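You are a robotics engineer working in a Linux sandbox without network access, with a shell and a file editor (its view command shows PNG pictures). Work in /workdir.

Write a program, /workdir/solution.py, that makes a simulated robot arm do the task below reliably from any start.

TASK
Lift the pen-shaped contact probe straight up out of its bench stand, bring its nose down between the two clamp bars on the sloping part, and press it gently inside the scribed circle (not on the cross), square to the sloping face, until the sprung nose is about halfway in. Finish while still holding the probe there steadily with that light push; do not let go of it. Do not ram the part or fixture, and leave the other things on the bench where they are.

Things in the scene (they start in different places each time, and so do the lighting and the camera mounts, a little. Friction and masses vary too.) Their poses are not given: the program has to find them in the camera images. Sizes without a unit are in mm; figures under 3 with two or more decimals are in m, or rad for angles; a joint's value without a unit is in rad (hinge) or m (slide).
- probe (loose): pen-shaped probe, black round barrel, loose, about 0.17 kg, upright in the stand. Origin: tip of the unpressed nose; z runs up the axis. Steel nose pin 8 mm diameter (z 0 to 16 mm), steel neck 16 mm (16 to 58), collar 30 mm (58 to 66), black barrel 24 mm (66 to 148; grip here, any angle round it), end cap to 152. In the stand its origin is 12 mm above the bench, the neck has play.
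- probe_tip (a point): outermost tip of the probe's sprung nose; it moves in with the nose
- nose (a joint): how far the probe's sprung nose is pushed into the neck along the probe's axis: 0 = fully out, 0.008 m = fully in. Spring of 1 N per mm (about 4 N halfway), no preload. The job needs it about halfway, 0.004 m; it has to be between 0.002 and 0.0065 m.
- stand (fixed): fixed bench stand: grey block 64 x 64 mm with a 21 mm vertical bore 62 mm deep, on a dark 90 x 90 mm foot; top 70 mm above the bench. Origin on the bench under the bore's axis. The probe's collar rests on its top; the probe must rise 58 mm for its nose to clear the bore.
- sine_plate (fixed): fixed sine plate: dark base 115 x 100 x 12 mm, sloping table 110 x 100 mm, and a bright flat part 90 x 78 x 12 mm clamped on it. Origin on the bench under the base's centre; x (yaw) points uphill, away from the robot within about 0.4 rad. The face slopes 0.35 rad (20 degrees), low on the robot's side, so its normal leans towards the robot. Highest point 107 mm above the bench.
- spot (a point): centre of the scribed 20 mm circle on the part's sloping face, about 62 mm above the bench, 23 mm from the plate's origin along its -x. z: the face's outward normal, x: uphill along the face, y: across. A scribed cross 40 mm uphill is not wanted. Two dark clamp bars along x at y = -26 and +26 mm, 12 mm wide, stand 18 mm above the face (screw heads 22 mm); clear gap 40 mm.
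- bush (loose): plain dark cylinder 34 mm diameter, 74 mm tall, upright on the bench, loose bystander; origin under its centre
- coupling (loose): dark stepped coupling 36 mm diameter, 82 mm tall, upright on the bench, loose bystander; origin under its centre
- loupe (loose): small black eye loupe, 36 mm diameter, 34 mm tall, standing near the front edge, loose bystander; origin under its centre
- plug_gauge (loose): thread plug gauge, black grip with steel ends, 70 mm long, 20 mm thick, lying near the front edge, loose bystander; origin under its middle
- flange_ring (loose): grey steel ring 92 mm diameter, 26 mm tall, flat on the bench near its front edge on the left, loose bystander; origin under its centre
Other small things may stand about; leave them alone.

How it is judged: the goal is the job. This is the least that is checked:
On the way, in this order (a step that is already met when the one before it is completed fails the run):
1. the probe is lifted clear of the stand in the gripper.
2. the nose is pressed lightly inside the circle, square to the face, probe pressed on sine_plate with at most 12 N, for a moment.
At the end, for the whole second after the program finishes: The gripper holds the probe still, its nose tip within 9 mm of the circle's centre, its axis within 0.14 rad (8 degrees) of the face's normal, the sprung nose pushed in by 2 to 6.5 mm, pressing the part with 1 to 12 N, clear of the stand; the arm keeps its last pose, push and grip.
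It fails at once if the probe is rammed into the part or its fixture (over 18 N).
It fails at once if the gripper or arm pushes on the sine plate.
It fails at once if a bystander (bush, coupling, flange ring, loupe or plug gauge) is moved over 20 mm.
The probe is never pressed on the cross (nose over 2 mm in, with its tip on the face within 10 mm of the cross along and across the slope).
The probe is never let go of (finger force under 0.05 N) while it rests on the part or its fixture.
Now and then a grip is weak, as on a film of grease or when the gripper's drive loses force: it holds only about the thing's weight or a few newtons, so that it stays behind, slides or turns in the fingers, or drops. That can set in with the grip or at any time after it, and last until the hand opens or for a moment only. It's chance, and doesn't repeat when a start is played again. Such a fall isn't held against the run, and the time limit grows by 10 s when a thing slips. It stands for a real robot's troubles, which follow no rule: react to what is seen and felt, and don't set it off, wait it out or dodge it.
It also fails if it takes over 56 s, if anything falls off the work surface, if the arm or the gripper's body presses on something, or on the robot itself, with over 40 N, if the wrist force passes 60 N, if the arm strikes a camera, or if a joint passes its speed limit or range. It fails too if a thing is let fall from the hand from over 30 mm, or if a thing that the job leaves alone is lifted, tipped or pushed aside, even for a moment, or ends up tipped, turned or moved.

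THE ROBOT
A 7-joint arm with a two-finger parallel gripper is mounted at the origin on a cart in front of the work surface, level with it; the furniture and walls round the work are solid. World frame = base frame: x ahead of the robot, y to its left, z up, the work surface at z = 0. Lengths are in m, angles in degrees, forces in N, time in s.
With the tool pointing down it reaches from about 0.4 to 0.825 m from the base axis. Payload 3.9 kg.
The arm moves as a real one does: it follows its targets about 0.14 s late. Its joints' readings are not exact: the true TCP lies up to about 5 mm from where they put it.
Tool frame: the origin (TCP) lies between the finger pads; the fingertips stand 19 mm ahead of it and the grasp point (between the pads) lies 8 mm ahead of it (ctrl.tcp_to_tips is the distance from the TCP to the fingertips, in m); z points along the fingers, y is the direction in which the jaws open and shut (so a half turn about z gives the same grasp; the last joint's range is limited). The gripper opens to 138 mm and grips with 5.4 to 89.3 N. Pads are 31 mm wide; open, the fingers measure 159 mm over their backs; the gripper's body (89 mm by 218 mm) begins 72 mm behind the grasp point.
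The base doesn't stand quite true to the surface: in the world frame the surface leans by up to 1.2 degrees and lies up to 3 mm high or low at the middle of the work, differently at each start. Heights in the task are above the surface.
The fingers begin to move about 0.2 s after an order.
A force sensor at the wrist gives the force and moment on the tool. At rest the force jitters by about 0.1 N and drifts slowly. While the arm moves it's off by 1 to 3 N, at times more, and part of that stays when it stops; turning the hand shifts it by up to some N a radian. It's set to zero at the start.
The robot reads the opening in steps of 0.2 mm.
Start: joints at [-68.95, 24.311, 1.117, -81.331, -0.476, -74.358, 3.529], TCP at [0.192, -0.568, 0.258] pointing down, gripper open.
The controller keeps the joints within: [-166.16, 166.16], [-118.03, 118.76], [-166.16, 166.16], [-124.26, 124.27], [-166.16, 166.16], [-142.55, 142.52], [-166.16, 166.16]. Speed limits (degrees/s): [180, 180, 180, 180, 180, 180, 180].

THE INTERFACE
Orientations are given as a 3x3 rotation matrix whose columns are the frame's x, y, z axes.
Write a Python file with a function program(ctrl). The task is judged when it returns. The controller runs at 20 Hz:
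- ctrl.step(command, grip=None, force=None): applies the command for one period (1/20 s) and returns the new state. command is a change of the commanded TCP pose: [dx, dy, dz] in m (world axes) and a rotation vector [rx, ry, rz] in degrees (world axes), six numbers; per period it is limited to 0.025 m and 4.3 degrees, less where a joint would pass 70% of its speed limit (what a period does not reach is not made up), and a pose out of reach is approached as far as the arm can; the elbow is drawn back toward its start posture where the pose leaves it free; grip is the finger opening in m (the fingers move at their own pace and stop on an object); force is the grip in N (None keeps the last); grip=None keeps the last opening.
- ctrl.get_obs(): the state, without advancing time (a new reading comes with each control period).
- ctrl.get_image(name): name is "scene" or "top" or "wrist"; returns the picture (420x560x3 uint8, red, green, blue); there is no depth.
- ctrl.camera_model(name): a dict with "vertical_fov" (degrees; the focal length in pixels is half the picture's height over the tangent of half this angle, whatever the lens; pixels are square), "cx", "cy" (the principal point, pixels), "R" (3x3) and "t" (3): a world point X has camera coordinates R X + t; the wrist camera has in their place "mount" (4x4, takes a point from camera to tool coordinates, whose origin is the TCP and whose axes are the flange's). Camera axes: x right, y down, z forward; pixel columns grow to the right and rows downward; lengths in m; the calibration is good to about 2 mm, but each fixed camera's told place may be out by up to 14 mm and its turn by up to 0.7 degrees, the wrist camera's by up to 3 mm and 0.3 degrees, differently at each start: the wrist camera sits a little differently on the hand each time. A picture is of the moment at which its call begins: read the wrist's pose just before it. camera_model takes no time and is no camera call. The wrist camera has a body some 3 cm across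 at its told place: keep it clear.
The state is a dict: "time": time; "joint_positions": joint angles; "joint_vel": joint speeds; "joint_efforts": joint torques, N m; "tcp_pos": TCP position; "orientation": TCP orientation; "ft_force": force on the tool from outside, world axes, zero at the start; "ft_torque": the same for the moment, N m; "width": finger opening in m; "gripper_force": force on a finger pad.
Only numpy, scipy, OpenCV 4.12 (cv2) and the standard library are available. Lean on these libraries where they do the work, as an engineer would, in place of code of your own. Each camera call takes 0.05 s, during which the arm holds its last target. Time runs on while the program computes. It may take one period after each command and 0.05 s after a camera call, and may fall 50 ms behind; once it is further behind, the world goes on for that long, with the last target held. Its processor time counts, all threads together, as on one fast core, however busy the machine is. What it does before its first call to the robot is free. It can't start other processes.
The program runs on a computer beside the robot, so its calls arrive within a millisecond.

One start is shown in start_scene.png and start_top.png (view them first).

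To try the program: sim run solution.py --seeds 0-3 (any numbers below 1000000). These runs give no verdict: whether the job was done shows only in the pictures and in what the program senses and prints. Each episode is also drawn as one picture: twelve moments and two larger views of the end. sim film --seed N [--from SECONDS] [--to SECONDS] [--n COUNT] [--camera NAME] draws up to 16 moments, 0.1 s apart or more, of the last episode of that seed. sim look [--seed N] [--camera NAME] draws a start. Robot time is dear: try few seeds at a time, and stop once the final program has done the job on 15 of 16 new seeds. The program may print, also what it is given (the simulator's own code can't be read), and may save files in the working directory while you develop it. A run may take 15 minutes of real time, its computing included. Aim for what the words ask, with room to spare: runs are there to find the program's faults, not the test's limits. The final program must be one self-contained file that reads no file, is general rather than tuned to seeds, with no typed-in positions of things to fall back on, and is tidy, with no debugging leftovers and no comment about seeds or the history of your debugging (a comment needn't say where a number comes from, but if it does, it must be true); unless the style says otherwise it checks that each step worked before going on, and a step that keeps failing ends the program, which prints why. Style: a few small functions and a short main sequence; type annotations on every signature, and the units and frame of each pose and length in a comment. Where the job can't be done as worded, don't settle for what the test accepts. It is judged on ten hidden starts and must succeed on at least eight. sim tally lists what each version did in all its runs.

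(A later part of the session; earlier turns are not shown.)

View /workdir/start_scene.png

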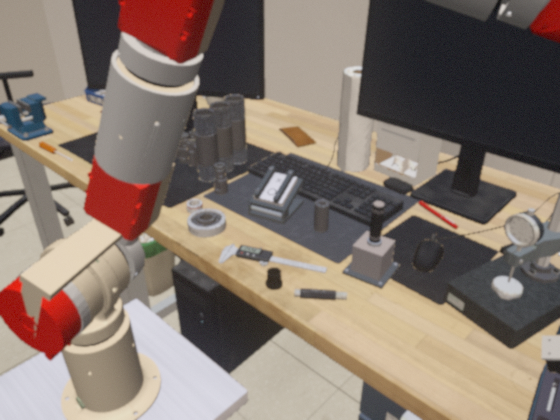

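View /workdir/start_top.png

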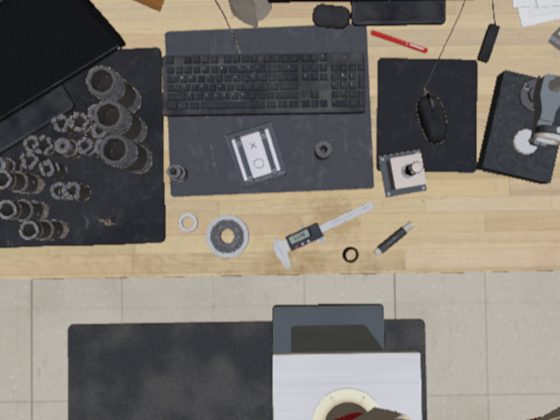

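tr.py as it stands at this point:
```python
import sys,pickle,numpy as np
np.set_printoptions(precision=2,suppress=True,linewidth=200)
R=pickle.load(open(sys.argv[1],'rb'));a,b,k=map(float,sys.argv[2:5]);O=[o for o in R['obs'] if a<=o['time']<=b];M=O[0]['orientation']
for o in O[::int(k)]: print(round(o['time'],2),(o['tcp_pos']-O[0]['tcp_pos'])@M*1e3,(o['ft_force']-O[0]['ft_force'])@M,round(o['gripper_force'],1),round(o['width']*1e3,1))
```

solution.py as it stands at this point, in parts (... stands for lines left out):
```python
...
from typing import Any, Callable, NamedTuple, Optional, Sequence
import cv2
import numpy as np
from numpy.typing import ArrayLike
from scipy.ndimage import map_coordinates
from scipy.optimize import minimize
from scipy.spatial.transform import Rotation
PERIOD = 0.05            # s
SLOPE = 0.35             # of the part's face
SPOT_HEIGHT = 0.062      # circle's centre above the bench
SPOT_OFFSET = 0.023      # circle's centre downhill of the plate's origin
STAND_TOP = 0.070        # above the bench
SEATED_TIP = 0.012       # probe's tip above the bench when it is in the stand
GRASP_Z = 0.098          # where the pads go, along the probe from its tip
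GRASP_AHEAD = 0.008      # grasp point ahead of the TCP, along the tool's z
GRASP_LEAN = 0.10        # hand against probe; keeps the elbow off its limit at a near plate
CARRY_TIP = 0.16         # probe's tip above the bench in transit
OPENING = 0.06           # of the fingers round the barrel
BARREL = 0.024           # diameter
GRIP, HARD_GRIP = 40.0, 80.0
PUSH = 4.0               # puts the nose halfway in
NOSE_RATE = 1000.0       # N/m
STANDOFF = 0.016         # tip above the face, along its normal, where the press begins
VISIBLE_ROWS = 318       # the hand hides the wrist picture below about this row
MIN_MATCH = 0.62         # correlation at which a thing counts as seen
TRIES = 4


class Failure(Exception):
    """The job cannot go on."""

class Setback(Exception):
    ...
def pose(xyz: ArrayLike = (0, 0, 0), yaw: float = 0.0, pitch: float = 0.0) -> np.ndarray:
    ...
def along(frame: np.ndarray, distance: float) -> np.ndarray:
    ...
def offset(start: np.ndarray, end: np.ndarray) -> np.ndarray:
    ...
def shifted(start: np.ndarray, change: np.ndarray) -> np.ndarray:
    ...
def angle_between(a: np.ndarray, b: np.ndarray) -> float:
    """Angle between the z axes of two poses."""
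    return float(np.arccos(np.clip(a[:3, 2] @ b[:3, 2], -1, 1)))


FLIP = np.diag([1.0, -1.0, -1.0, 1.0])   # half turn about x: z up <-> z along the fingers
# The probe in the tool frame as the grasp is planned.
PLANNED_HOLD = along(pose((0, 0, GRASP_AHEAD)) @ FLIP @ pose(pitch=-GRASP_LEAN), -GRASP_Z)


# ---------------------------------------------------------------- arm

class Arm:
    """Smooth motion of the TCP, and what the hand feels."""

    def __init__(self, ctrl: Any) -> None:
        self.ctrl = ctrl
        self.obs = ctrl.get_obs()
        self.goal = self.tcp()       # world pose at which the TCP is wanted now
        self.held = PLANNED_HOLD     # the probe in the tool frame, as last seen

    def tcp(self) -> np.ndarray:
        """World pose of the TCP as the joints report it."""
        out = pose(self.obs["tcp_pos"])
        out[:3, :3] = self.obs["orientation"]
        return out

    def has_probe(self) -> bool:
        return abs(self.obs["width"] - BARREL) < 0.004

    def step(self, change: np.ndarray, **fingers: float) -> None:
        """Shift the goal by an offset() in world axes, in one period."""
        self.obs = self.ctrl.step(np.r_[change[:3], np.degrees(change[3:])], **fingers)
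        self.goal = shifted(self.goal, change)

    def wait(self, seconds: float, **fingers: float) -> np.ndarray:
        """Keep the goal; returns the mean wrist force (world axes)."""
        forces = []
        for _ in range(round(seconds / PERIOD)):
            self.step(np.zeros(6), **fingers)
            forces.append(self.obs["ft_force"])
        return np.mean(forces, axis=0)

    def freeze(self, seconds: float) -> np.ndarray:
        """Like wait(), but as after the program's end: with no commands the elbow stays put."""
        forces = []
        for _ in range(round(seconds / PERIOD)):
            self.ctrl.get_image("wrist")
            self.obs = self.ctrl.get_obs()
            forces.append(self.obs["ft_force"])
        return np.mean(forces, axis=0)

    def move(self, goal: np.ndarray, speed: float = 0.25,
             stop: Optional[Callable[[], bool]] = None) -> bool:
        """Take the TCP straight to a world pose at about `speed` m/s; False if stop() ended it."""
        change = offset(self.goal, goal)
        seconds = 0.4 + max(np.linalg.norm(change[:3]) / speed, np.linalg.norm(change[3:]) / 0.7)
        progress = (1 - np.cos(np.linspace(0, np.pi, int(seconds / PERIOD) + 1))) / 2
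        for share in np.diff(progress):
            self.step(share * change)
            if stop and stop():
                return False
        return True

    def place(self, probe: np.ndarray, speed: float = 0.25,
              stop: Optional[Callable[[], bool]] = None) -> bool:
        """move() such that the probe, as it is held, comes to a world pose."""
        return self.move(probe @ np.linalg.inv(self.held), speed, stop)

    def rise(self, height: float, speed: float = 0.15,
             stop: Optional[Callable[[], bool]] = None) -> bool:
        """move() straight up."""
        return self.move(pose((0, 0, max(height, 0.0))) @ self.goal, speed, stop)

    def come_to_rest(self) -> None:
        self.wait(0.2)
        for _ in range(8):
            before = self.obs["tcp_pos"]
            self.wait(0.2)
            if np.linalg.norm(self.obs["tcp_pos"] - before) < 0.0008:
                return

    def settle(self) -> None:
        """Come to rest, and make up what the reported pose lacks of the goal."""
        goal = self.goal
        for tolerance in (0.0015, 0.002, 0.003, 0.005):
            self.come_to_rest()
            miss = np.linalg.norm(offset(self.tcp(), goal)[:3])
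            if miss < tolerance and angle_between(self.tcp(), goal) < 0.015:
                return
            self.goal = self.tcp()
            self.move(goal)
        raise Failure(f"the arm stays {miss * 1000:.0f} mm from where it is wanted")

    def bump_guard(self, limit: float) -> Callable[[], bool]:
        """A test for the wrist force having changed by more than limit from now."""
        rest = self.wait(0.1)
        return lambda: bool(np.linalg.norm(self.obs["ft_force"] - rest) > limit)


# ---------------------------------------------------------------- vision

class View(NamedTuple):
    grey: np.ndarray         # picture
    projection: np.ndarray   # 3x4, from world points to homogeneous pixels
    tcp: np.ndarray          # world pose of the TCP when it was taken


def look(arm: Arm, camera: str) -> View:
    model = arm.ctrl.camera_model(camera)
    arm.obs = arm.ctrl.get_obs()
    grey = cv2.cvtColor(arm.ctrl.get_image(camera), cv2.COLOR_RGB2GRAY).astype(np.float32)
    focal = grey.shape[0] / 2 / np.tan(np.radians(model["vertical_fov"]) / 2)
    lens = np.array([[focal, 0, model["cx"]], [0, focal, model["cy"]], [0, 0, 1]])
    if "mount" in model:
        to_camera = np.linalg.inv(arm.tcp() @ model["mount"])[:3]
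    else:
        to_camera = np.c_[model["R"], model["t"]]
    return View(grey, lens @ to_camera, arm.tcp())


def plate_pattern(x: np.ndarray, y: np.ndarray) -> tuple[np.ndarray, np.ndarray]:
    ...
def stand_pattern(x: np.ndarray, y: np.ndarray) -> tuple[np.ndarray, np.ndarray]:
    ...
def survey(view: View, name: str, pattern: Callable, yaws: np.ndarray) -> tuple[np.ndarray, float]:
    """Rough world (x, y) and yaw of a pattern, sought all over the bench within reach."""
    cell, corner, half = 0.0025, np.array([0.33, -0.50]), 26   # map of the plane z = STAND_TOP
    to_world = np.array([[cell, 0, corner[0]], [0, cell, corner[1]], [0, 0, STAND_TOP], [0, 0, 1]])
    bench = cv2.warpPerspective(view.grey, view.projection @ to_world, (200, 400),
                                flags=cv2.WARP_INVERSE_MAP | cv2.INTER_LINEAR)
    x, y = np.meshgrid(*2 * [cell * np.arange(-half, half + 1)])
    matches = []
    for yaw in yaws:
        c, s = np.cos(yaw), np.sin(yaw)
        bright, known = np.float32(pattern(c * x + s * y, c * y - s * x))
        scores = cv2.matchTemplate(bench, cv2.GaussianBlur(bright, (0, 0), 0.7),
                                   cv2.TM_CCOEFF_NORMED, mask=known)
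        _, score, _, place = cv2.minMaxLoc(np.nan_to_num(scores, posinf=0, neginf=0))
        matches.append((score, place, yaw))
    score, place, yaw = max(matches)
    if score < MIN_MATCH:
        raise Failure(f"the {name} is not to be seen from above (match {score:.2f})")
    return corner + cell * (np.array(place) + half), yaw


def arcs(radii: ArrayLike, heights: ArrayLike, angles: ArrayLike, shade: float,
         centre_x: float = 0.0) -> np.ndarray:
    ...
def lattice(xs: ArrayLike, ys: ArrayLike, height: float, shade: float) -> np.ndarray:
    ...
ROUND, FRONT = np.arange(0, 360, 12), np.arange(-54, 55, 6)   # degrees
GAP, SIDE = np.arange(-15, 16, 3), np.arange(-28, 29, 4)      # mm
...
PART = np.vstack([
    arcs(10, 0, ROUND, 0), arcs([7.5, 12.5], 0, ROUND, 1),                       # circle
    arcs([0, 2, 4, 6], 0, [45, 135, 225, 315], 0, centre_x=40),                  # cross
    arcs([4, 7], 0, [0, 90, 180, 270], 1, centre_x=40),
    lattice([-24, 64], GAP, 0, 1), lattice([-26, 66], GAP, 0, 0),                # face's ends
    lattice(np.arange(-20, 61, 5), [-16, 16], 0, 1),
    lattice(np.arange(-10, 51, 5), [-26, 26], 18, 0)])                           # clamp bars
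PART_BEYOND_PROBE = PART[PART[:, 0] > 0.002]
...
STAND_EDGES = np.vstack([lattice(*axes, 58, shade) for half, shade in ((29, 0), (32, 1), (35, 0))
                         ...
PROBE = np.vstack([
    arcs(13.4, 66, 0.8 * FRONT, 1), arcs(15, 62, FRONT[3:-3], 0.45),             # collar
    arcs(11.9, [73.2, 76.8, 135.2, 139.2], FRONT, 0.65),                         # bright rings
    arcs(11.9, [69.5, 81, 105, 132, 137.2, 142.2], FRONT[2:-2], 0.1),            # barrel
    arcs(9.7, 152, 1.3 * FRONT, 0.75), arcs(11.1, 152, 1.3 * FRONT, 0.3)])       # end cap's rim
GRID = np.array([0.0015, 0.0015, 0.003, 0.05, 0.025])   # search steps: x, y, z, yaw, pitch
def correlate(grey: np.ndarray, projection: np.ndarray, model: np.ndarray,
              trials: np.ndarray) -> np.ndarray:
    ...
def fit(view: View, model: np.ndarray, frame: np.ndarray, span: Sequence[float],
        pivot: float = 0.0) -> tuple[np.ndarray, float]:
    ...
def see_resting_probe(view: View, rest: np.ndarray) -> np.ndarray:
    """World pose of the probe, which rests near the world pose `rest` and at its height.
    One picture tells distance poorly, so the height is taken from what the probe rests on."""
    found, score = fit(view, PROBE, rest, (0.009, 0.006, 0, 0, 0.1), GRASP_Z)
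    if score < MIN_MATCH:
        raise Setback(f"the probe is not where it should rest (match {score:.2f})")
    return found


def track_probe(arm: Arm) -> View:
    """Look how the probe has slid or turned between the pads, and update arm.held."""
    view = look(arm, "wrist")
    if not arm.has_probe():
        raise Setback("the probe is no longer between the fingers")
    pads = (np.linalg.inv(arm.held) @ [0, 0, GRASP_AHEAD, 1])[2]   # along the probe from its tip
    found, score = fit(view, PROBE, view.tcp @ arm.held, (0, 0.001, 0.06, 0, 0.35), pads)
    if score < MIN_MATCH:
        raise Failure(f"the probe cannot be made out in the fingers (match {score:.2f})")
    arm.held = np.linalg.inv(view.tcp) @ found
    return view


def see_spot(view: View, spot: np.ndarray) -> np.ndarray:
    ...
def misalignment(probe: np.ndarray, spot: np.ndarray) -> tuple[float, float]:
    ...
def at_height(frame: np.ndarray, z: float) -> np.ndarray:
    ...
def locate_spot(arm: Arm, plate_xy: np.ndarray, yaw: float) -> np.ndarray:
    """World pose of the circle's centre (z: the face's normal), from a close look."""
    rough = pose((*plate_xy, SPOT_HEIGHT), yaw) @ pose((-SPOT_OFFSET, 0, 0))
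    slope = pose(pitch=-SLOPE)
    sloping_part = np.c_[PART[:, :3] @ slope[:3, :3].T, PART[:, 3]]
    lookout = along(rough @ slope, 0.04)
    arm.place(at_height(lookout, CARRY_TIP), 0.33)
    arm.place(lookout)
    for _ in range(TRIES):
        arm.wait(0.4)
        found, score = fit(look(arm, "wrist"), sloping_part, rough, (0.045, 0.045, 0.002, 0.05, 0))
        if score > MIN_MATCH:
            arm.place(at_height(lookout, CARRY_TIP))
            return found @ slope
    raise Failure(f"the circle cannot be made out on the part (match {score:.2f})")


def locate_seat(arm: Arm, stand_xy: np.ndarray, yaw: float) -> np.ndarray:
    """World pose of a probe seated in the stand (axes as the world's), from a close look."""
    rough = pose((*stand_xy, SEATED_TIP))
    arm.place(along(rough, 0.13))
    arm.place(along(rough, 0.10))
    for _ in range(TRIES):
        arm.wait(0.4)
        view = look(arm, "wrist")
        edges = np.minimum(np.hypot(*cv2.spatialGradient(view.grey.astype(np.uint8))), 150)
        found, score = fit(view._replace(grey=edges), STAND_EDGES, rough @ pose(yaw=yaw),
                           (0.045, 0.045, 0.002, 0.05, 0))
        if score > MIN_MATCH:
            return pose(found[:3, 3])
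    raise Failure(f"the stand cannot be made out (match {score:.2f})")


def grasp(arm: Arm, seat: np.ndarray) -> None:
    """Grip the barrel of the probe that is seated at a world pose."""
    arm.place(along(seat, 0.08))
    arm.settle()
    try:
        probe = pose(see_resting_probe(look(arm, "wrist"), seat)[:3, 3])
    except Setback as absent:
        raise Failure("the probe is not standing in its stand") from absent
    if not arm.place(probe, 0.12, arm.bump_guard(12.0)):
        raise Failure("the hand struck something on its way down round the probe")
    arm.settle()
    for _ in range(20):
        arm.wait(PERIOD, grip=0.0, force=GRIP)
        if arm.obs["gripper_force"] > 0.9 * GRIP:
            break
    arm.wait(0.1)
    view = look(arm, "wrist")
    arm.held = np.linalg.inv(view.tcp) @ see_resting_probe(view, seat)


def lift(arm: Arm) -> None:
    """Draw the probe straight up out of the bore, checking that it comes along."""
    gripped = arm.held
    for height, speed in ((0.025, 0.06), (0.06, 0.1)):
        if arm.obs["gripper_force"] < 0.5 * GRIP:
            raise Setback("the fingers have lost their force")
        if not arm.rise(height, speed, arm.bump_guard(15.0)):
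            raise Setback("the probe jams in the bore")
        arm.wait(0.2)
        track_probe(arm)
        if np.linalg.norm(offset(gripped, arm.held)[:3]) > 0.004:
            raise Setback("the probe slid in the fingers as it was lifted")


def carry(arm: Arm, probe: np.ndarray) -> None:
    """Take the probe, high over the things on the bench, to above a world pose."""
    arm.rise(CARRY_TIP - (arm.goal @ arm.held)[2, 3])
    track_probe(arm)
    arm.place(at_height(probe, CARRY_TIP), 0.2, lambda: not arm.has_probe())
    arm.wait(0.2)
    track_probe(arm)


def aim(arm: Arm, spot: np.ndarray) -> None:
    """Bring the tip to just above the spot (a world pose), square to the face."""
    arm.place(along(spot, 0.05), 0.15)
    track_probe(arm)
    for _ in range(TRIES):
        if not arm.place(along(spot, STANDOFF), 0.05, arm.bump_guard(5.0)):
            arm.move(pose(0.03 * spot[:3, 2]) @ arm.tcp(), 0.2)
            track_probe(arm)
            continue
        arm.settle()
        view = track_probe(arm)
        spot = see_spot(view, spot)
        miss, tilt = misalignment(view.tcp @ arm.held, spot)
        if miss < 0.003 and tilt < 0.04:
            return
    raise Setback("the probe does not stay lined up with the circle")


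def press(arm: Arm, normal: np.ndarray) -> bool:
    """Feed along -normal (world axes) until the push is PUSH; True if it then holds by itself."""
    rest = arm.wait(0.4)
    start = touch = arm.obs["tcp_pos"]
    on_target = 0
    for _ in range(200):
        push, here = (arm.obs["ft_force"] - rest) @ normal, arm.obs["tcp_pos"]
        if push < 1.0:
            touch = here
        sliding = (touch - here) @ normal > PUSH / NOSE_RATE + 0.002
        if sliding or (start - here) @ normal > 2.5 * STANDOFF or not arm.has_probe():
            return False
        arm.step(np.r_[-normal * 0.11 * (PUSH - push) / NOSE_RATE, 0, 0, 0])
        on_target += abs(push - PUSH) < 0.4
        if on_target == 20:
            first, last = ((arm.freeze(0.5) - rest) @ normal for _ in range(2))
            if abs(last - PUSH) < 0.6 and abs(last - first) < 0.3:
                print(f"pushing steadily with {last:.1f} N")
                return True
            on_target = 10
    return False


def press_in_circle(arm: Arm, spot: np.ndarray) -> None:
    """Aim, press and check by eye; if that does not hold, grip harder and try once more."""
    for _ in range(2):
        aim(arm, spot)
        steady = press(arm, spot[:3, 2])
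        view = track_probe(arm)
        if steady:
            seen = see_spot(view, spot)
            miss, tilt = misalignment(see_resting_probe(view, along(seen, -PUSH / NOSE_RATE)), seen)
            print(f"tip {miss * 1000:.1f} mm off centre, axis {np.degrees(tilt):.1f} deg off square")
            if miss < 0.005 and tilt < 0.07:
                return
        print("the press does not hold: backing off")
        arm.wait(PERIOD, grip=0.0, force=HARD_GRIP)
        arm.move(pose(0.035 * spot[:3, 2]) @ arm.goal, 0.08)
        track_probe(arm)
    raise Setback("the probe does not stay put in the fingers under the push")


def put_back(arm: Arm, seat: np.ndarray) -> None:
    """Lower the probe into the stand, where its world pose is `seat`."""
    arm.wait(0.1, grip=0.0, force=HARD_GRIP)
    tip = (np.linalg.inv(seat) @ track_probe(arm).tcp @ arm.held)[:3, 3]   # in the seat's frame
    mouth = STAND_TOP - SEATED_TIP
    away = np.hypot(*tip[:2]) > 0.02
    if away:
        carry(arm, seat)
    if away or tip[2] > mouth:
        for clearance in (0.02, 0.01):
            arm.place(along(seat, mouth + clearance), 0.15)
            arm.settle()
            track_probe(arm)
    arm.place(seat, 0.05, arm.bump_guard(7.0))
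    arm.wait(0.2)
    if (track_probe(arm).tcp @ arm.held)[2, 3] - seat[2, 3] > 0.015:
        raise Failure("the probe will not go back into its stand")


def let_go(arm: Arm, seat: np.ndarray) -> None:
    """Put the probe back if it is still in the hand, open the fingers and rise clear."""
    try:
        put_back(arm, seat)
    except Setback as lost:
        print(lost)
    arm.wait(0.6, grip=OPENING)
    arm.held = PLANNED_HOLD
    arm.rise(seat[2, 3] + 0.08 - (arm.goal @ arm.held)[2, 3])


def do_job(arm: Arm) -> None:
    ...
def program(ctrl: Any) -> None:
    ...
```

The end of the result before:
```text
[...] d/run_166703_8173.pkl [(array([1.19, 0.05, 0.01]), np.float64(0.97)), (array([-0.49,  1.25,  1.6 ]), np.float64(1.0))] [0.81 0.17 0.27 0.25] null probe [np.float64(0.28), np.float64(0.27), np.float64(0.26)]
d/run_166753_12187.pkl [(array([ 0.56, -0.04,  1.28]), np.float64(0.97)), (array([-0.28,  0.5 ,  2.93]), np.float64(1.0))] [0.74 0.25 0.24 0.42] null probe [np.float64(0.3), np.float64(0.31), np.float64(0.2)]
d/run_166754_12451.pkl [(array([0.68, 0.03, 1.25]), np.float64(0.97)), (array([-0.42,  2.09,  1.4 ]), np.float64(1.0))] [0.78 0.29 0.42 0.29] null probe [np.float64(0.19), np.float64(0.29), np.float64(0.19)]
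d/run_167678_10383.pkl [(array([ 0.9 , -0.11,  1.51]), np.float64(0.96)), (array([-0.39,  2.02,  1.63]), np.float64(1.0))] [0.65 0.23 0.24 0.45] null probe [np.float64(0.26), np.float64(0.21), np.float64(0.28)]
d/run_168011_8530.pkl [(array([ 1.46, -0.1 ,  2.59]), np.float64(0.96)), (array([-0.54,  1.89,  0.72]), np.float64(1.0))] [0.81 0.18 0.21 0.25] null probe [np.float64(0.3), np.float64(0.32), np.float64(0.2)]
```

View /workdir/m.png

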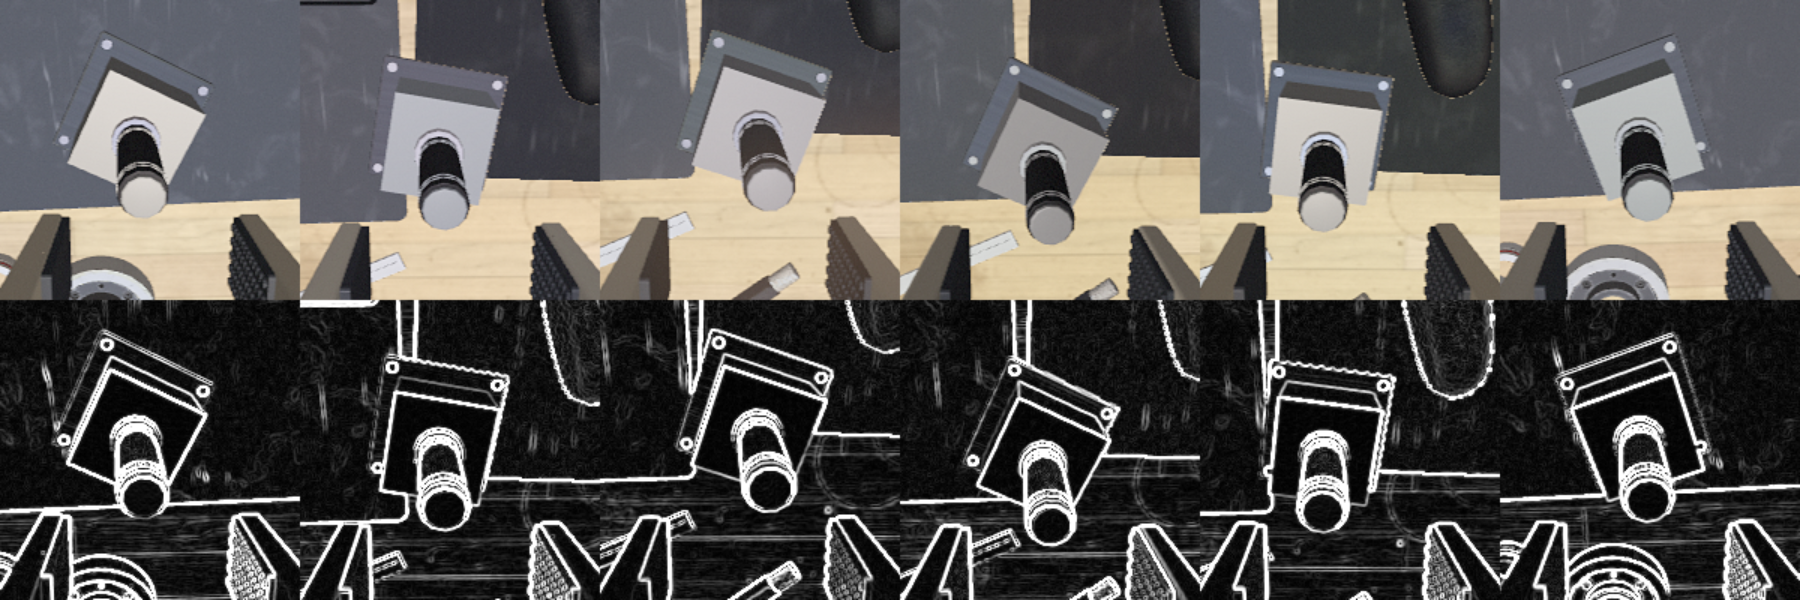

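```bash
cd /workdir; python3 - <<'E'
s=open('solution.py').read()
def rep(a,b,new):
    global s
    i=s.index(a);j=s.index(b,i);s=s[:i]+new+s[j:]
def sub(a,b):
    global s
    assert s.count(a)==1,a
    s=s.replace(a,b)
sub("MIN_MATCH = 0.62         # correlation at which a thing counts as seen","MIN_MATCH = 0.52         # correlation at which a thing counts as seen by the wrist camera\nMIN_TOP_MATCH = 0.65     # the same for the top camera")
sub("""    if score < MIN_MATCH:
        raise Failure(f"the {name}""","""    if score < MIN_TOP_MATCH:
        raise Failure(f"the {name}""")
sub("""    grey: np.ndarray         # picture
""","""    colour: np.ndarray       # the picture
    grey: np.ndarray         # what models are matched against
""")
sub("""    grey = cv2.cvtColor(arm.ctrl.get_image(camera), cv2.COLOR_RGB2GRAY).astype(np.float32)
    focal = grey.shape""","""    colour = arm.ctrl.get_image(camera).astype(np.float32)
    focal = colour.shape""")
sub("""    return View(grey, lens @ to_camera, arm.tcp())
""",'''    return View(colour, cv2.cvtColor(colour, cv2.COLOR_RGB2GRAY), lens @ to_camera, arm.tcp())


def outlines(view: View) -> View:
    """The view with the strength of its colour edges in place of its brightness."""
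    across, down = (cv2.Sobel(view.colour, cv2.CV_32F, *order) for order in ((1, 0), (0, 1)))
    return view._replace(grey=np.minimum(np.hypot(across, down).max(axis=2), 150))
''')
rep('''        view = look(arm, "wrist")
        edges''',"        if score >",'''        found, score = fit(outlines(look(arm, "wrist")), STAND_EDGES, rough @ pose(yaw=yaw),
                           (0.045, 0.045, 0.002, 0.05, 0))
''')
rep("def lift","def carry",'''def lift(arm: Arm) -> None:
    """Draw the probe straight up out of the bore, checking that it is firmly held."""
    gripped = arm.held
    for tip_z, speed in ((SEATED_TIP + 0.025, 0.06), (STAND_TOP + 0.025, 0.1), (CARRY_TIP, 0.15)):
        jammed = arm.bump_guard(15.0)
        if not arm.lift_tip_to(tip_z, speed, lambda: jammed() or arm.grip_is_weak()):
            raise Setback("the probe jams" if jammed() else "the fingers have lost their force")
        track_probe(arm)
        if np.linalg.norm(offset(gripped, arm.held)[:3]) > 0.004:
            raise Setback("the probe slid in the fingers as it was lifted")


''')
rep("    def rise(","    def come_to_rest",'''    def lift_tip_to(self, z: float, speed: float = 0.15,
                    stop: Optional[Callable[[], bool]] = None) -> bool:
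        """move() straight up until the held probe's tip is at world height z, or stay if higher."""
        rise = z - (self.goal @ self.held)[2, 3]
        return rise < 0.001 or self.move(pose((0, 0, rise)) @ self.goal, speed, stop)

''')
sub("""    def step(self""","""    def grip_is_weak(self) -> bool:
        return self.obs["gripper_force"] < 0.5 * GRIP

    def step(self""")
sub("""    arm.rise(CARRY_TIP - (arm.goal @ arm.held)[2, 3])
    track_probe(arm)
""","""    arm.lift_tip_to(CARRY_TIP)
""")
sub("arm.rise(seat[2, 3] + 0.08 - (arm.goal @ arm.held)[2, 3])","arm.lift_tip_to(seat[2, 3] + 0.08)")
rep("def press(","        on_target += ",'''def press(arm: Arm, normal: np.ndarray) -> bool:
    """Feed along -normal (world axes) until the push is PUSH; True if it then holds by itself.
    A probe that slides back in the fingers is fed on until the hand takes the push again."""
    rest = arm.wait(0.4)
    start = touch = arm.obs["tcp_pos"]
    on_target = 0
    for _ in range(220):
        push, here = (arm.obs["ft_force"] - rest) @ normal, arm.obs["tcp_pos"]
        if push < 1.0:
            touch = here
        if (start - here) @ normal > STANDOFF + MAX_SLIDE or not arm.has_probe():
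            return False
        feed = 0.11 * (PUSH - push) / NOSE_RATE
        if (touch - here) @ normal > push / NOSE_RATE + 0.001 and push < PUSH - 0.4:
            feed = 0.0003
        arm.step(np.r_[-normal * feed, 0, 0, 0])
''')
sub("VISIBLE_ROWS =","MAX_SLIDE = 0.040        # how far beyond the expected touch the press may feed\nVISIBLE_ROWS =")
sub("""    arm.wait(0.1, grip=0.0, force=HARD_GRIP)
    tip""","""    arm.wait(0.25, grip=0.0, force=HARD_GRIP)
    tip""")
sub("if miss < 0.005 and tilt < 0.07:","if miss < 0.005 and tilt < 0.09:")
open('solution.py','w').write(s)
E
cat > inj_a.py <<'E'
_press=press;_n=[0]
def press(arm,normal):
    r=_press(arm,normal);_n[0]+=1
    return r and _n[0]>2
E
cat > inj_b.py <<'E'
# hold the fingers at a very light squeeze from the start of the first press until the hand opens
_press=press;_S={'on':False,'w':.0232,'done':False}
def press(arm,normal):
    if not _S['done']:
        _S['on']=True;_S['done']=True;arm.wait(5.0)
    return _press(arm,normal)
def INJECT(s,k):
    if k.get('grip',0)>.03: _S['on']=False
    if not _S['on']: return k
    f=s.c.get_obs()['gripper_force'];_S['w']+=np.clip((f-1.1)*3e-6,-1e-5,2e-5)
    return dict(grip=_S['w'],force=40.)
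E
cat solution.py harness.py inj_a.py > dev.py; sim run dev.py --seeds 8; cat solution.py harness.py inj_b.py > dev2.py; sim run dev2.py --seeds 1
```

```text
seed 8: stopped at 66.00 s: out of time (66.0 s, 0.57 s of it while the program computed)
  peaks (forces smoothed over 0.04 s; joint_speed as a share of its limit): {'wrist_N': 5.06, 'joint_speed': 0.25}
  printed:
    pushing steadily with 4.1 N
    the press does not hold: backing off
    pushing steadily with 4.1 N
    the press does not hold: backing off
    the probe does not stay put in the fingers under the push: taking a fresh grip
    the fingers have lost their force: taking a fresh grip
    /workdir/d/run_171301_10383.pkl minJ4 -120.2
    4.4 part 0.87 [520.8 229.5  58.9] | 7.9 stand 0.65 [ 574.5 -112.5   15.4] | 9.6 probe 0.84 h[ 16.4  -0.8 185. ] -4.7 | 11.7 probe 0.90 h[  9.8  -0.9 105.5] -4.4 | 12.6 probe 0.90 h[ 10.2  -0.9 105.6] -4.7 | 13.7 probe 0.90 h[ 10.2  -0.9 105.6] -4.6 | 14.7 probe 0.90 h[ 10.2  -1.  105.6] -4.7 | 17.0 probe 0.89 h[ 10.6  -0.9 105.4] -4.9 | 17.8 probe 0.89 h[ 10.5  -0.9 105.4] -4.9 | 21.4 probe 0.89 h[ 10.5  -0.8 105.4] -4.9 | 21.4 beyond 0.92 [521.4 229.8  59.1] | 26.0 probe 0.89 h[ 10.7  -0.8 105.4] -4.9 | 26.9 probe 0.89 h[ 10.6  -0.8 105.4] -4.9 | 27.4 probe 0.89 h[ 10.6  -0.8 105.4] -4.9 | 29.0 probe 0.89 h[ 10.6  -0.8 105.4] -4.9 | 29.0 beyond 0.91 [521.3 229.7  59.1] | 33.5 probe 0.89 h[ 10.6  -0.8 105.4] -4.9 | 34.4 probe 0.89 h[ 10.6  -0.8 105.4] -4.9 | 34.7 probe 0.89 h[ 10.6  -0.8 105.4] -4.9 | 37.8 probe 0.90 h[ 10.2  -0.9 105.6] -4.6 | 41.1 probe 0.90 h[ 10.1  -0.9 105.6] -4.6 | 42.0 probe 0.90 h[ 10.2  -0.9 105.6] -4.6 | 44.1 probe 0.90 h[ 10.2  -0.9 105.6] -4.6 | 46.6 probe 0.84 h[ 16.5   0.6 185.3] -4.7 | 48.7 probe 0.90 h[  9.5  -0.9 105.6] -4.4 | 49.2 probe 0.90 h[  9.6  -0.8 105.7] -4.4 | 49.9 probe 0.92 h[  8.3  -0.7 105.7] -3.6 | 52.5 probe 0.85 h[ 16.4  -0.  185.3] -4.7 | 54.6 probe 0.90 h[  9.7  -0.9 105.5] -4.4 | 55.5 probe 0.90 h[ 10.5  -0.9 105.4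] -4.8 | 56.6 probe 0.90 h[ 10.7  -0.8 105.5] -5.0 | 57.5 probe 0.90 h[ 10.5  -0.9 105.6] -4.8 | 59.9 probe 0.89 h[ 10.7  -0.8 105.5] -5.0 | 60.7 probe 0.89 h[ 10.7  -0.8 105.5] -5.0 | 64.3 probe 0.89 h[ 10.6  -0.8 105.5] -4.9 | 64.3 beyond 0.92 [521.3 229.7  59.1]
seed 8 drawn, picture: /workdir/pics/film_25_8.png
1 run
seed 1: ran (45.43 s, 0.58 s of it while the program computed)
  peaks (forces smoothed over 0.04 s; joint_speed as a share of its limit): {'wrist_N': 4.1, 'joint_speed': 0.35}
  printed:
    the fingers have lost their force: taking a fresh grip
    the fingers have lost their force: taking a fresh grip
    pushing steadily with 3.8 N
    tip 0.5 mm off centre, axis 2.1 deg off square
    done: the probe is held pressed in the circle
    after (dx dy dz mm, dFz): [[-0.0, 0.01, -0.0, 0.09], [-0.0, 0.01, -0.01, 0.02], [-0.0, 0.01, -0.0, 0.1]]
    /workdir/d/run_172588_12101.pkl minJ4 -115.9
    4.2 part 0.92 [ 514.6 -115.6   58.9] | 7.8 stand 0.76 [556.3 233.7  14.2] | 10.5 probe 0.82 h[ 1.570e+01 -1.000e-01  1.855e+02] -4.3 | 12.6 probe 0.89 h[ 10.   -1.8 105.4] -4.1 | 13.1 probe 0.89 h[ 10.3  -1.8 105.5] -4.2 | 13.8 probe 0.91 h[  8.6  -1.6 106.7] -3.2 | 16.4 probe 0.82 h[ 16.2  -0.2 185.5] -4.4 | 18.5 probe 0.89 h[  9.6  -1.8 105.7] -4.1 | 18.9 probe 0.89 h[  9.6  -1.8 105.8] -4.1 | 19.7 probe 0.91 h[  7.9  -1.5 107. ] -3.0 | 22.2 probe 0.82 h[ 1.560e+01 -1.000e-01  1.855e+02] -4.2 | 24.3 probe 0.89 h[  9.7  -1.8 105.7] -4.0 | 25.2 probe 0.89 h[ 10.2  -1.8 105.8] -4.3 | 26.3 probe 0.89 h[ 10.2  -1.8 105.7] -4.3 | 27.3 probe 0.89 h[ 10.3  -1.8 105.8] -4.3 | 29.9 probe 0.87 h[ 10.4  -1.8 105.7] -4.4 | 30.7 probe 0.87 h[ 10.4  -1.8 105.7] -4.4 | 32.3 probe 0.87 h[ 10.2  -1.8 105.6] -4.3 | 32.3 beyond 0.93 [ 514.6 -115.5   58.9] | 42.6 probe 0.84 h[-8.7 -2.  98.5] 7.2 | 42.6 beyond 0.95 [ 514.7 -115.4   59. ] | 42.6 probe 0.70 h[ 10.7  -1.4 108.4] -6.6
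seed 1 drawn, picture: /workdir/pics/film_26_1.png
1 run
```

```bash
cd /workdir; python3 tr.py d/run_172588* 12.3 14.5 1; echo; python3 tr.py d/run_172588* 18.2 19.9 2; echo; python3 tr.py d/run_171301* 48.4 50.1 2; echo;  python3 tr.py d/run_172588* 32.3 43 5; python3 - <<'E'
import pickle,glob,cv2,numpy as np
I=pickle.load(open(glob.glob('d/run_172588*')[0],'rb'))['img']
J=[i for i in I if 32<i[1]['time']<32.5][:1]+I[-1:]
cv2.imwrite('m.png',np.hstack([cv2.resize(i[2][130:350,220:380,::-1],None,fx=4,fy=4,interpolation=cv2.INTER_CUBIC) for i in J]))
E
```

View /workdir/m.png

```text
12.33 [0. 0. 0.] [0. 0. 0.] 0.0 54.1
12.38 [-0.04  0.02  0.05] [-0.03 -0.08  0.15] 0.0 43.1
12.43 [-0.08  0.04  0.09] [-0.1   0.01 -0.  ] 0.0 30.5
12.48 [-0.11  0.1   0.13] [-0.3  -0.48  0.94] 40.0 23.3
12.53 [-0.11  0.1   0.14] [-0.06 -0.26  0.07] 40.0 23.3
12.58 [-0.11  0.1   0.14] [ 0.14 -0.43 -0.41] 40.0 23.3
12.68 [-0.18  0.17  0.18] [-0.01 -0.5  -0.49] 16.7 23.6
12.73 [-0.18  0.1   0.22] [ 0.02 -0.46 -0.64] 4.3 23.8
12.78 [-0.27  0.06  0.27] [-0.14 -0.48 -0.44] 3.4 23.9
12.83 [-0.29  0.08  0.29] [-0.01 -0.44 -0.22] 3.3 23.9
12.88 [-0.3   0.09  0.28] [ 0.19 -0.45 -0.24] 3.3 23.9
12.93 [-0.34  0.1   0.28] [ 0.06 -0.62 -0.15] 3.3 23.9
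12.98 [-0.36  0.11  0.28] [ 0.21 -0.51 -0.  ] 3.3 23.9
13.03 [-0.4   0.12  0.28] [ 0.12 -0.61 -0.15] 3.3 23.9
13.13 [-0.45  0.15  0.27] [ 0.02 -0.41 -0.25] 3.3 23.9
13.18 [-0.46  0.16  0.27] [ 0.14 -0.61 -0.02] 3.3 23.9
13.23 [-0.49  0.17  0.27] [ 0.05 -0.5  -0.06] 3.3 23.9
13.28 [-0.51  0.19  0.27] [ 0.15 -0.73 -0.01] 3.3 23.9
13.33 [-0.55  0.25  0.26] [ 0.06 -0.68  0.13] 3.3 23.9
13.38 [-0.17  0.14  0.26] [-1.03 -0.37  0.13] 3.3 23.9
13.43 [ 1.23 -0.37  0.4 ] [ 0.67 -0.74 -0.86] 3.3 23.9
13.48 [ 1.22 -0.35  1.66] [ 0.31 -0.3  -0.61] 3.3 23.9
13.53 [ 0.11 -0.13  3.2 ] [-0.09 -0.71  0.66] 3.3 23.9
13.58 [-0.62  0.08  3.47] [-0.54 -0.51  0.72] 3.3 23.9
13.63 [-0.91  0.45  3.09] [-0.12 -0.37  0.61] 3.3 23.9
13.68 [-1.07  0.83  2.57] [ 0.13 -0.4   0.5 ] 3.3 23.9
13.73 [-1.11  1.09  2.04] [-0.14 -0.71  0.37] 3.3 23.9
13.78 [-1.12  1.26  1.56] [-0.14 -0.58  0.4 ] 3.3 23.9
13.88 [-1.14  1.46  0.84] [ 0.04 -0.55  0.41] 3.3 23.9
13.93 [-1.14  1.54  0.58] [-0.17 -0.85  0.46] 3.3 23.9
13.98 [-1.14  1.6   0.39] [-0.14 -0.84  0.27] 3.3 23.9
14.03 [-1.14  1.66  0.25] [-0.03 -0.87  0.55] 3.3 23.9
14.08 [-1.11  1.8   0.09] [-0.05 -0.64  0.02] 0.0 29.7
14.13 [-1.04  1.95 -0.03] [-0.23 -0.54  0.11] 0.0 40.7
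14.18 [-1.06  2.01 -0.06] [ 0.08 -0.33 -0.19] 0.0 52.3
14.23 [-1.05  2.01 -0.08] [-0.02 -0.54  0.06] 0.0 57.2
14.28 [-1.07  2.04 -0.08] [-0.15 -0.62 -0.  ] 0.0 59.0
14.33 [-1.07  2.07 -0.09] [-0.12 -0.27  0.1 ] 0.0 59.7
14.38 [-1.07  2.1  -0.1 ] [-0.28 -0.4   0.08] 0.0 59.9
14.43 [-1.08  2.14 -0.11] [-0.13 -0.55  0.29] 0.0 60.0
14.48 [-1.08  2.17 -0.13] [-0.33 -0.69  0.29] 0.0 60.0

18.23 [0. 0. 0.] [0. 0. 0.] 0.0 43.1
18.33 [-0.02  0.03  0.04] [ 0.14 -0.23  1.32] 40.0 23.3
18.43 [-0.06 -0.    0.05] [-0.27  0.19  0.24] 40.0 23.3
18.58 [-0.02 -0.03  0.05] [ 0.09 -0.04  0.28] 4.3 23.8
18.68 [-0.06 -0.06  0.04] [0.1  0.16 0.11] 3.3 23.9
18.78 [-0.07 -0.1   0.04] [-0.04  0.26  0.17] 3.3 23.9
18.88 [-0.07 -0.13  0.04] [0.19 0.26 0.12] 3.3 23.9
19.03 [-0.05  0.01 -0.  ] [-0.13  0.17 -0.16] 3.3 23.9
19.13 [-0.04  0.01 -0.01] [ 0.16 -0.08 -0.  ] 3.3 23.9
19.23 [-0.04  0.08  0.86] [ 0.76  0.11 -0.82] 3.3 23.9
19.33 [-1.19  0.52  4.14] [ 0.36 -0.06  0.4 ] 3.3 23.9
19.43 [-2.06  1.01  4.28] [ 0.1  -0.08  0.5 ] 3.3 23.9
19.53 [-1.99  1.53  2.78] [0.08 0.33 0.35] 3.3 23.9
19.63 [-1.74  1.75  1.58] [-0.2   0.04  0.34] 3.3 23.9
19.78 [-1.53  1.88  0.57] [-0.12  0.26  0.17] 3.3 23.9
19.88 [-1.46  1.93  0.24] [-0.03  0.    0.35] 3.3 23.9

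48.42 [0. 0. 0.] [0. 0. 0.] 0.0 54.1
48.52 [-0.   -0.2   0.05] [-0.05 -0.35 -0.03] 0.0 30.5
48.62 [-0.01 -0.16  0.07] [0.07 0.28 0.41] 40.0 23.3
48.77 [-0.01 -0.13  0.06] [-0.07 -0.03 -0.06] 12.1 23.6
48.87 [-0.01 -0.15  0.06] [0.06 0.2  0.19] 10.7 23.6
48.97 [-0.01 -0.15  0.06] [-0.21  0.21  0.11] 10.7 23.6
49.07 [-0.   -0.15  0.06] [ 0.05  0.11 -0.03] 10.7 23.6
49.22 [-0.01 -0.15  0.06] [-0.04  0.07  0.03] 10.7 23.6
49.32 [-0.01 -0.15  0.06] [-0.03  0.08  0.2 ] 10.7 23.6
49.42 [ 0.01 -0.17  0.13] [ 0.4  -0.43 -1.26] 10.7 23.6
49.52 [-0.25 -0.29  2.07] [ 0.21  0.47 -0.53] 10.7 23.8
49.62 [-0.96 -1.04  4.15] [0.32 0.16 0.03] 10.7 23.8
49.72 [-1.35 -1.61  3.85] [ 0.16 -0.23  1.41] 10.7 23.6
49.82 [-1.27 -1.36  2.56] [ 0.09 -0.26  0.94] 10.7 23.6
49.97 [-1.1  -0.84  1.12] [-0.08 -0.04  1.15] 10.7 23.6
50.07 [-1.05 -0.61  0.61] [ 0.23 -0.13  1.15] 10.7 23.6

32.33 [0. 0. 0.] [0. 0. 0.] 40.0 23.3
32.58 [ 0.04 -0.14  0.17] [-0.18 -0.18 -0.21] 24.4 23.5
32.83 [-0.19  0.02  0.31] [-0.19 -0.14 -0.09] 13.6 23.6
33.08 [-0.31  0.07  0.45] [-0.21 -0.04 -0.21] 11.2 23.6
33.33 [-0.39  0.08  0.6 ] [-0.17 -0.06 -0.29] 8.8 23.8
33.58 [-0.46  0.08  0.75] [-0.2  -0.12 -0.23] 6.7 23.8
33.83 [-0.29  0.12  0.35] [-0.02  0.05  0.01] 4.7 23.8
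34.08 [-0.01  0.21 -0.16] [-0.24 -0.    0.07] 3.5 23.9
34.33 [ 0.24  0.41 -0.31] [-0.19  0.01 -0.01] 2.8 23.9
34.58 [-0.4  -0.03  0.06] [-0.11  0.11 -0.22] 1.8 23.9
34.83 [-0.32  0.03  0.1 ] [-0.24  0.24  0.03] 1.5 23.9
35.08 [-0.1   0.12 -0.26] [-0.03  0.23 -0.03] 1.3 23.9
35.33 [-0.03  0.17 -0.22] [-0.1   0.21 -0.2 ] 1.3 23.9
35.58 [ 0.14  0.36 -0.15] [-0.15  0.08 -0.12] 1.2 23.9
35.83 [-0.08  0.15 -0.24] [-0.09 -0.47 -0.14] 1.2 23.9
36.08 [-0.28  0.03 -0.12] [ 0.04  0.19 -0.14] 1.2 23.9
36.33 [-0.23  0.06 -0.08] [-0.15  0.13 -0.09] 1.1 23.9
36.58 [-0.19  0.09 -0.03] [-0.08  0.08 -0.07] 1.1 23.9
36.83 [-0.01  0.18 -0.29] [-0.23  0.24 -0.15] 1.1 23.9
37.08 [ 0.13  0.31 -0.32] [-0.24  0.11 -0.16] 1.1 23.9
37.33 [ 0.18  0.35 -0.29] [-0.07  0.03  0.01] 1.1 23.9
37.58 [-0.49 -0.12  0.11] [ 0.01 -0.08 -0.18] 1.1 23.9
37.83 [-0.3   0.03  0.19] [-0.21  0.1  -0.13] 1.1 23.9
38.08 [0.61 0.52 0.61] [-0.37 -0.17  0.27] 1.1 23.9
38.33 [0.52 0.51 2.82] [ 0.04  0.17 -0.22] 1.1 23.9
38.58 [0.48 0.25 6.32] [-0.11 -0.    0.31] 1.1 23.9
38.83 [0.58 0.18 8.91] [ 0.15  0.06 -0.15] 1.1 23.9
39.08 [ 0.76  0.17 11.09] [-0.15 -0.16 -0.13] 1.1 23.9
39.33 [ 1.11  0.3  12.86] [ 0.2  -0.54 -1.96] 1.1 23.9
39.58 [ 1.26  0.36 14.08] [ 0.29 -0.1  -3.03] 1.1 23.9
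39.83 [ 1.13  0.49 14.73] [ 0.33 -0.45 -3.58] 1.2 23.9
40.08 [ 0.83  0.73 15.03] [ 0.21 -0.15 -3.92] 1.5 23.9
40.33 [ 0.73  0.78 15.18] [ 0.26 -0.31 -4.  ] 1.4 23.9
40.58 [ 0.88  0.62 15.26] [ 0.49 -0.11 -3.95] 1.2 23.9
40.83 [ 0.92  0.28 15.43] [ 0.39 -0.24 -3.32] 0.9 23.9
41.08 [ 1.22  0.18 15.57] [ 0.49  0.2  -3.24] 0.9 23.9
41.33 [ 1.48  0.15 16.28] [ 0.45 -0.08 -3.7 ] 1.0 23.9
41.58 [ 1.16 -0.19 17.34] [ 0.08  0.06 -3.79] 1.2 23.9
```

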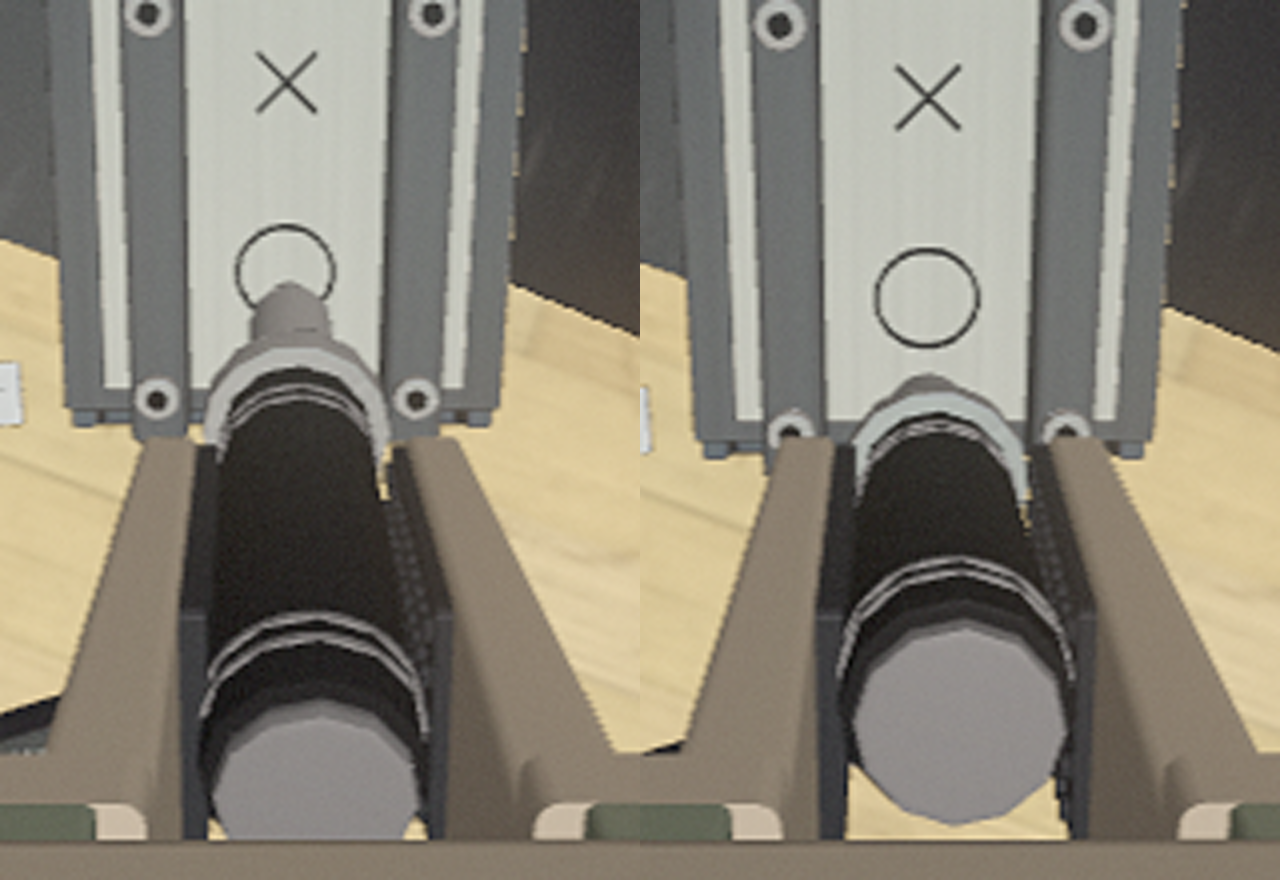

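```bash
cd /workdir; python3 - <<'E'
s=open('solution.py').read()
def rep(a,b,new):
    global s
    i=s.index(a);j=s.index(b,i);s=s[:i]+new+s[j:]
def sub(a,b):
    global s
    assert s.count(a)==1,a
    s=s.replace(a,b)
sub("""as last seen
""","""as last seen
        self.slips = 0               # how often it has been seen to move in this grip
""")
sub("""    arm.held = np.linalg.inv(view.tcp) @ found
    return view
""",'''    before, arm.held = arm.held, np.linalg.inv(view.tcp) @ found
    tip_shift = np.linalg.norm(offset(before, arm.held)[:3])
    if tip_shift > 0.003:
        arm.slips += 1
        print(f"the probe has moved in the fingers, its tip by {tip_shift * 1000:.0f} mm")
    return view


def check_grip(arm: Arm, slips_allowed: int = 1) -> View:
    """track_probe(), and give up on a grip that feels weak or does not hold."""
    view = track_probe(arm)
    if arm.grip_is_weak():
        raise Setback("the fingers have lost their force")
    if arm.slips > slips_allowed or angle_between(arm.held, PLANNED_HOLD) > 0.25:
        raise Setback("the grip does not hold")
    return view
''')
sub("""    arm.held = np.linalg.inv(view.tcp) @ see_resting_probe(view, seat)
""","""    arm.held, arm.slips = np.linalg.inv(view.tcp) @ see_resting_probe(view, seat), 0
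""")
rep("    gripped = arm.held\n","    for tip_z","")
rep("        if not arm.lift_tip_to(tip_z","def carry",'''        if not arm.lift_tip_to(tip_z, speed, lambda: jammed() or arm.grip_is_weak()):
            raise Setback("the probe jams" if jammed() else "the fingers have lost their force")
        check_grip(arm, slips_allowed=0)


''')
rep("def carry","def press(",'''def carry(arm: Arm, probe: np.ndarray) -> None:
    """Take the probe, high over the things on the bench, to above a world pose."""
    arm.lift_tip_to(CARRY_TIP)
    arm.place(at_height(probe, CARRY_TIP), 0.2, lambda: not arm.has_probe())
    arm.wait(0.2)


def back_off(arm: Arm, spot: np.ndarray) -> None:
    """Draw the probe away from the face, along the normal of the spot's world pose."""
    arm.move(pose(0.035 * spot[:3, 2]) @ arm.goal, 0.1)


def aim(arm: Arm, spot: np.ndarray) -> None:
    """Bring the tip to just above the spot (a world pose), square to the face."""
    check_grip(arm)
    arm.place(along(spot, 0.05), 0.15)
    for _ in range(TRIES):
        check_grip(arm)
        if not arm.place(along(spot, STANDOFF), 0.05, arm.bump_guard(4.0)):
            back_off(arm, spot)
            continue
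        arm.settle()
        view = check_grip(arm)
        spot = see_spot(view, spot)
        miss, tilt = misalignment(view.tcp @ arm.held, spot)
        if miss < 0.003 and tilt < 0.04:
            return
    raise Setback("the probe does not stay lined up with the circle")


''')
rep("def press_in_circle","def let_go",'''def is_in_circle(arm: Arm, spot: np.ndarray) -> bool:
    """Whether the pressed probe is seen well inside the circle and square to the face."""
    view = track_probe(arm)
    spot, probe = see_spot(view, spot), view.tcp @ arm.held
    above_face = (np.linalg.inv(spot) @ probe)[2, 3]
    probe = see_resting_probe(view, along(probe, -above_face - PUSH / NOSE_RATE))
    miss, tilt = misalignment(probe, spot)
    print(f"tip {miss * 1000:.1f} mm off centre, axis {np.degrees(tilt):.1f} degrees off square")
    return miss < 0.006 and tilt < 0.09


def press_in_circle(arm: Arm, spot: np.ndarray) -> None:
    """Aim, press and check by eye; if that does not hold, grip harder and try once more."""
    for _ in range(2):
        aim(arm, spot)
        if press(arm, spot[:3, 2]) and is_in_circle(arm, spot):
            return
        print("the press is not right: backing off")
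        arm.wait(PERIOD, grip=0.0, force=HARD_GRIP)
        back_off(arm, spot)
    raise Setback("the probe does not stay put in the fingers under the push")


def put_back(arm: Arm, seat: np.ndarray) -> None:
    """Lower the probe into the stand, where its world pose is `seat`."""
    def tip() -> np.ndarray:
        """The probe's tip in the seat's frame, by a fresh look."""
        return (np.linalg.inv(seat) @ track_probe(arm).tcp @ arm.held)[:3, 3]

    arm.wait(0.25, grip=0.0, force=HARD_GRIP)
    if np.hypot(*tip()[:2]) > 0.02:
        carry(arm, seat)
    mouth = STAND_TOP - SEATED_TIP
    for _ in range(TRIES):
        x, y, z = tip()
        if z < 0.008:
            return
        if z < mouth or (z < mouth + 0.02 and np.hypot(x, y) < 0.002):
            if not arm.place(along(seat, 0.003), 0.05, arm.bump_guard(7.0)):
                arm.move(pose((0, 0, 0.005)) @ arm.tcp())
            arm.wait(0.2)
        else:
            arm.place(along(seat, mouth + 0.012), 0.15)
            arm.settle()
    if tip()[2] > 0.02:
        raise Failure("the probe will not go back into its stand")


''')
open('solution.py','w').write(s)
E
cat > t6.py <<'E'
from solution import *
import pickle,glob
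R=pickle.load(open(glob.glob('d/run_172588*')[0],'rb'));n,o,im,m=R['img'][-1]
class C:
    get_obs=lambda s:o;get_image=lambda s,n:im;camera_model=lambda s,n:m
a=Arm(C());print(is_in_circle(a,pose((.5146,-.1156,.0589),.362,-.35)))
w=.0232
for p in R['obs']:
    if 32.3<p['time']<37.3: w+=np.clip((p['gripper_force']-1.1)*3e-6,-1e-5,2e-5)
print(w)
E
python3 t6.py
```

```text
the probe has moved in the fingers, its tip by 14 mm
tip 12.7 mm off centre, axis 12.1 degrees off square
False
0.023888871683522578
```

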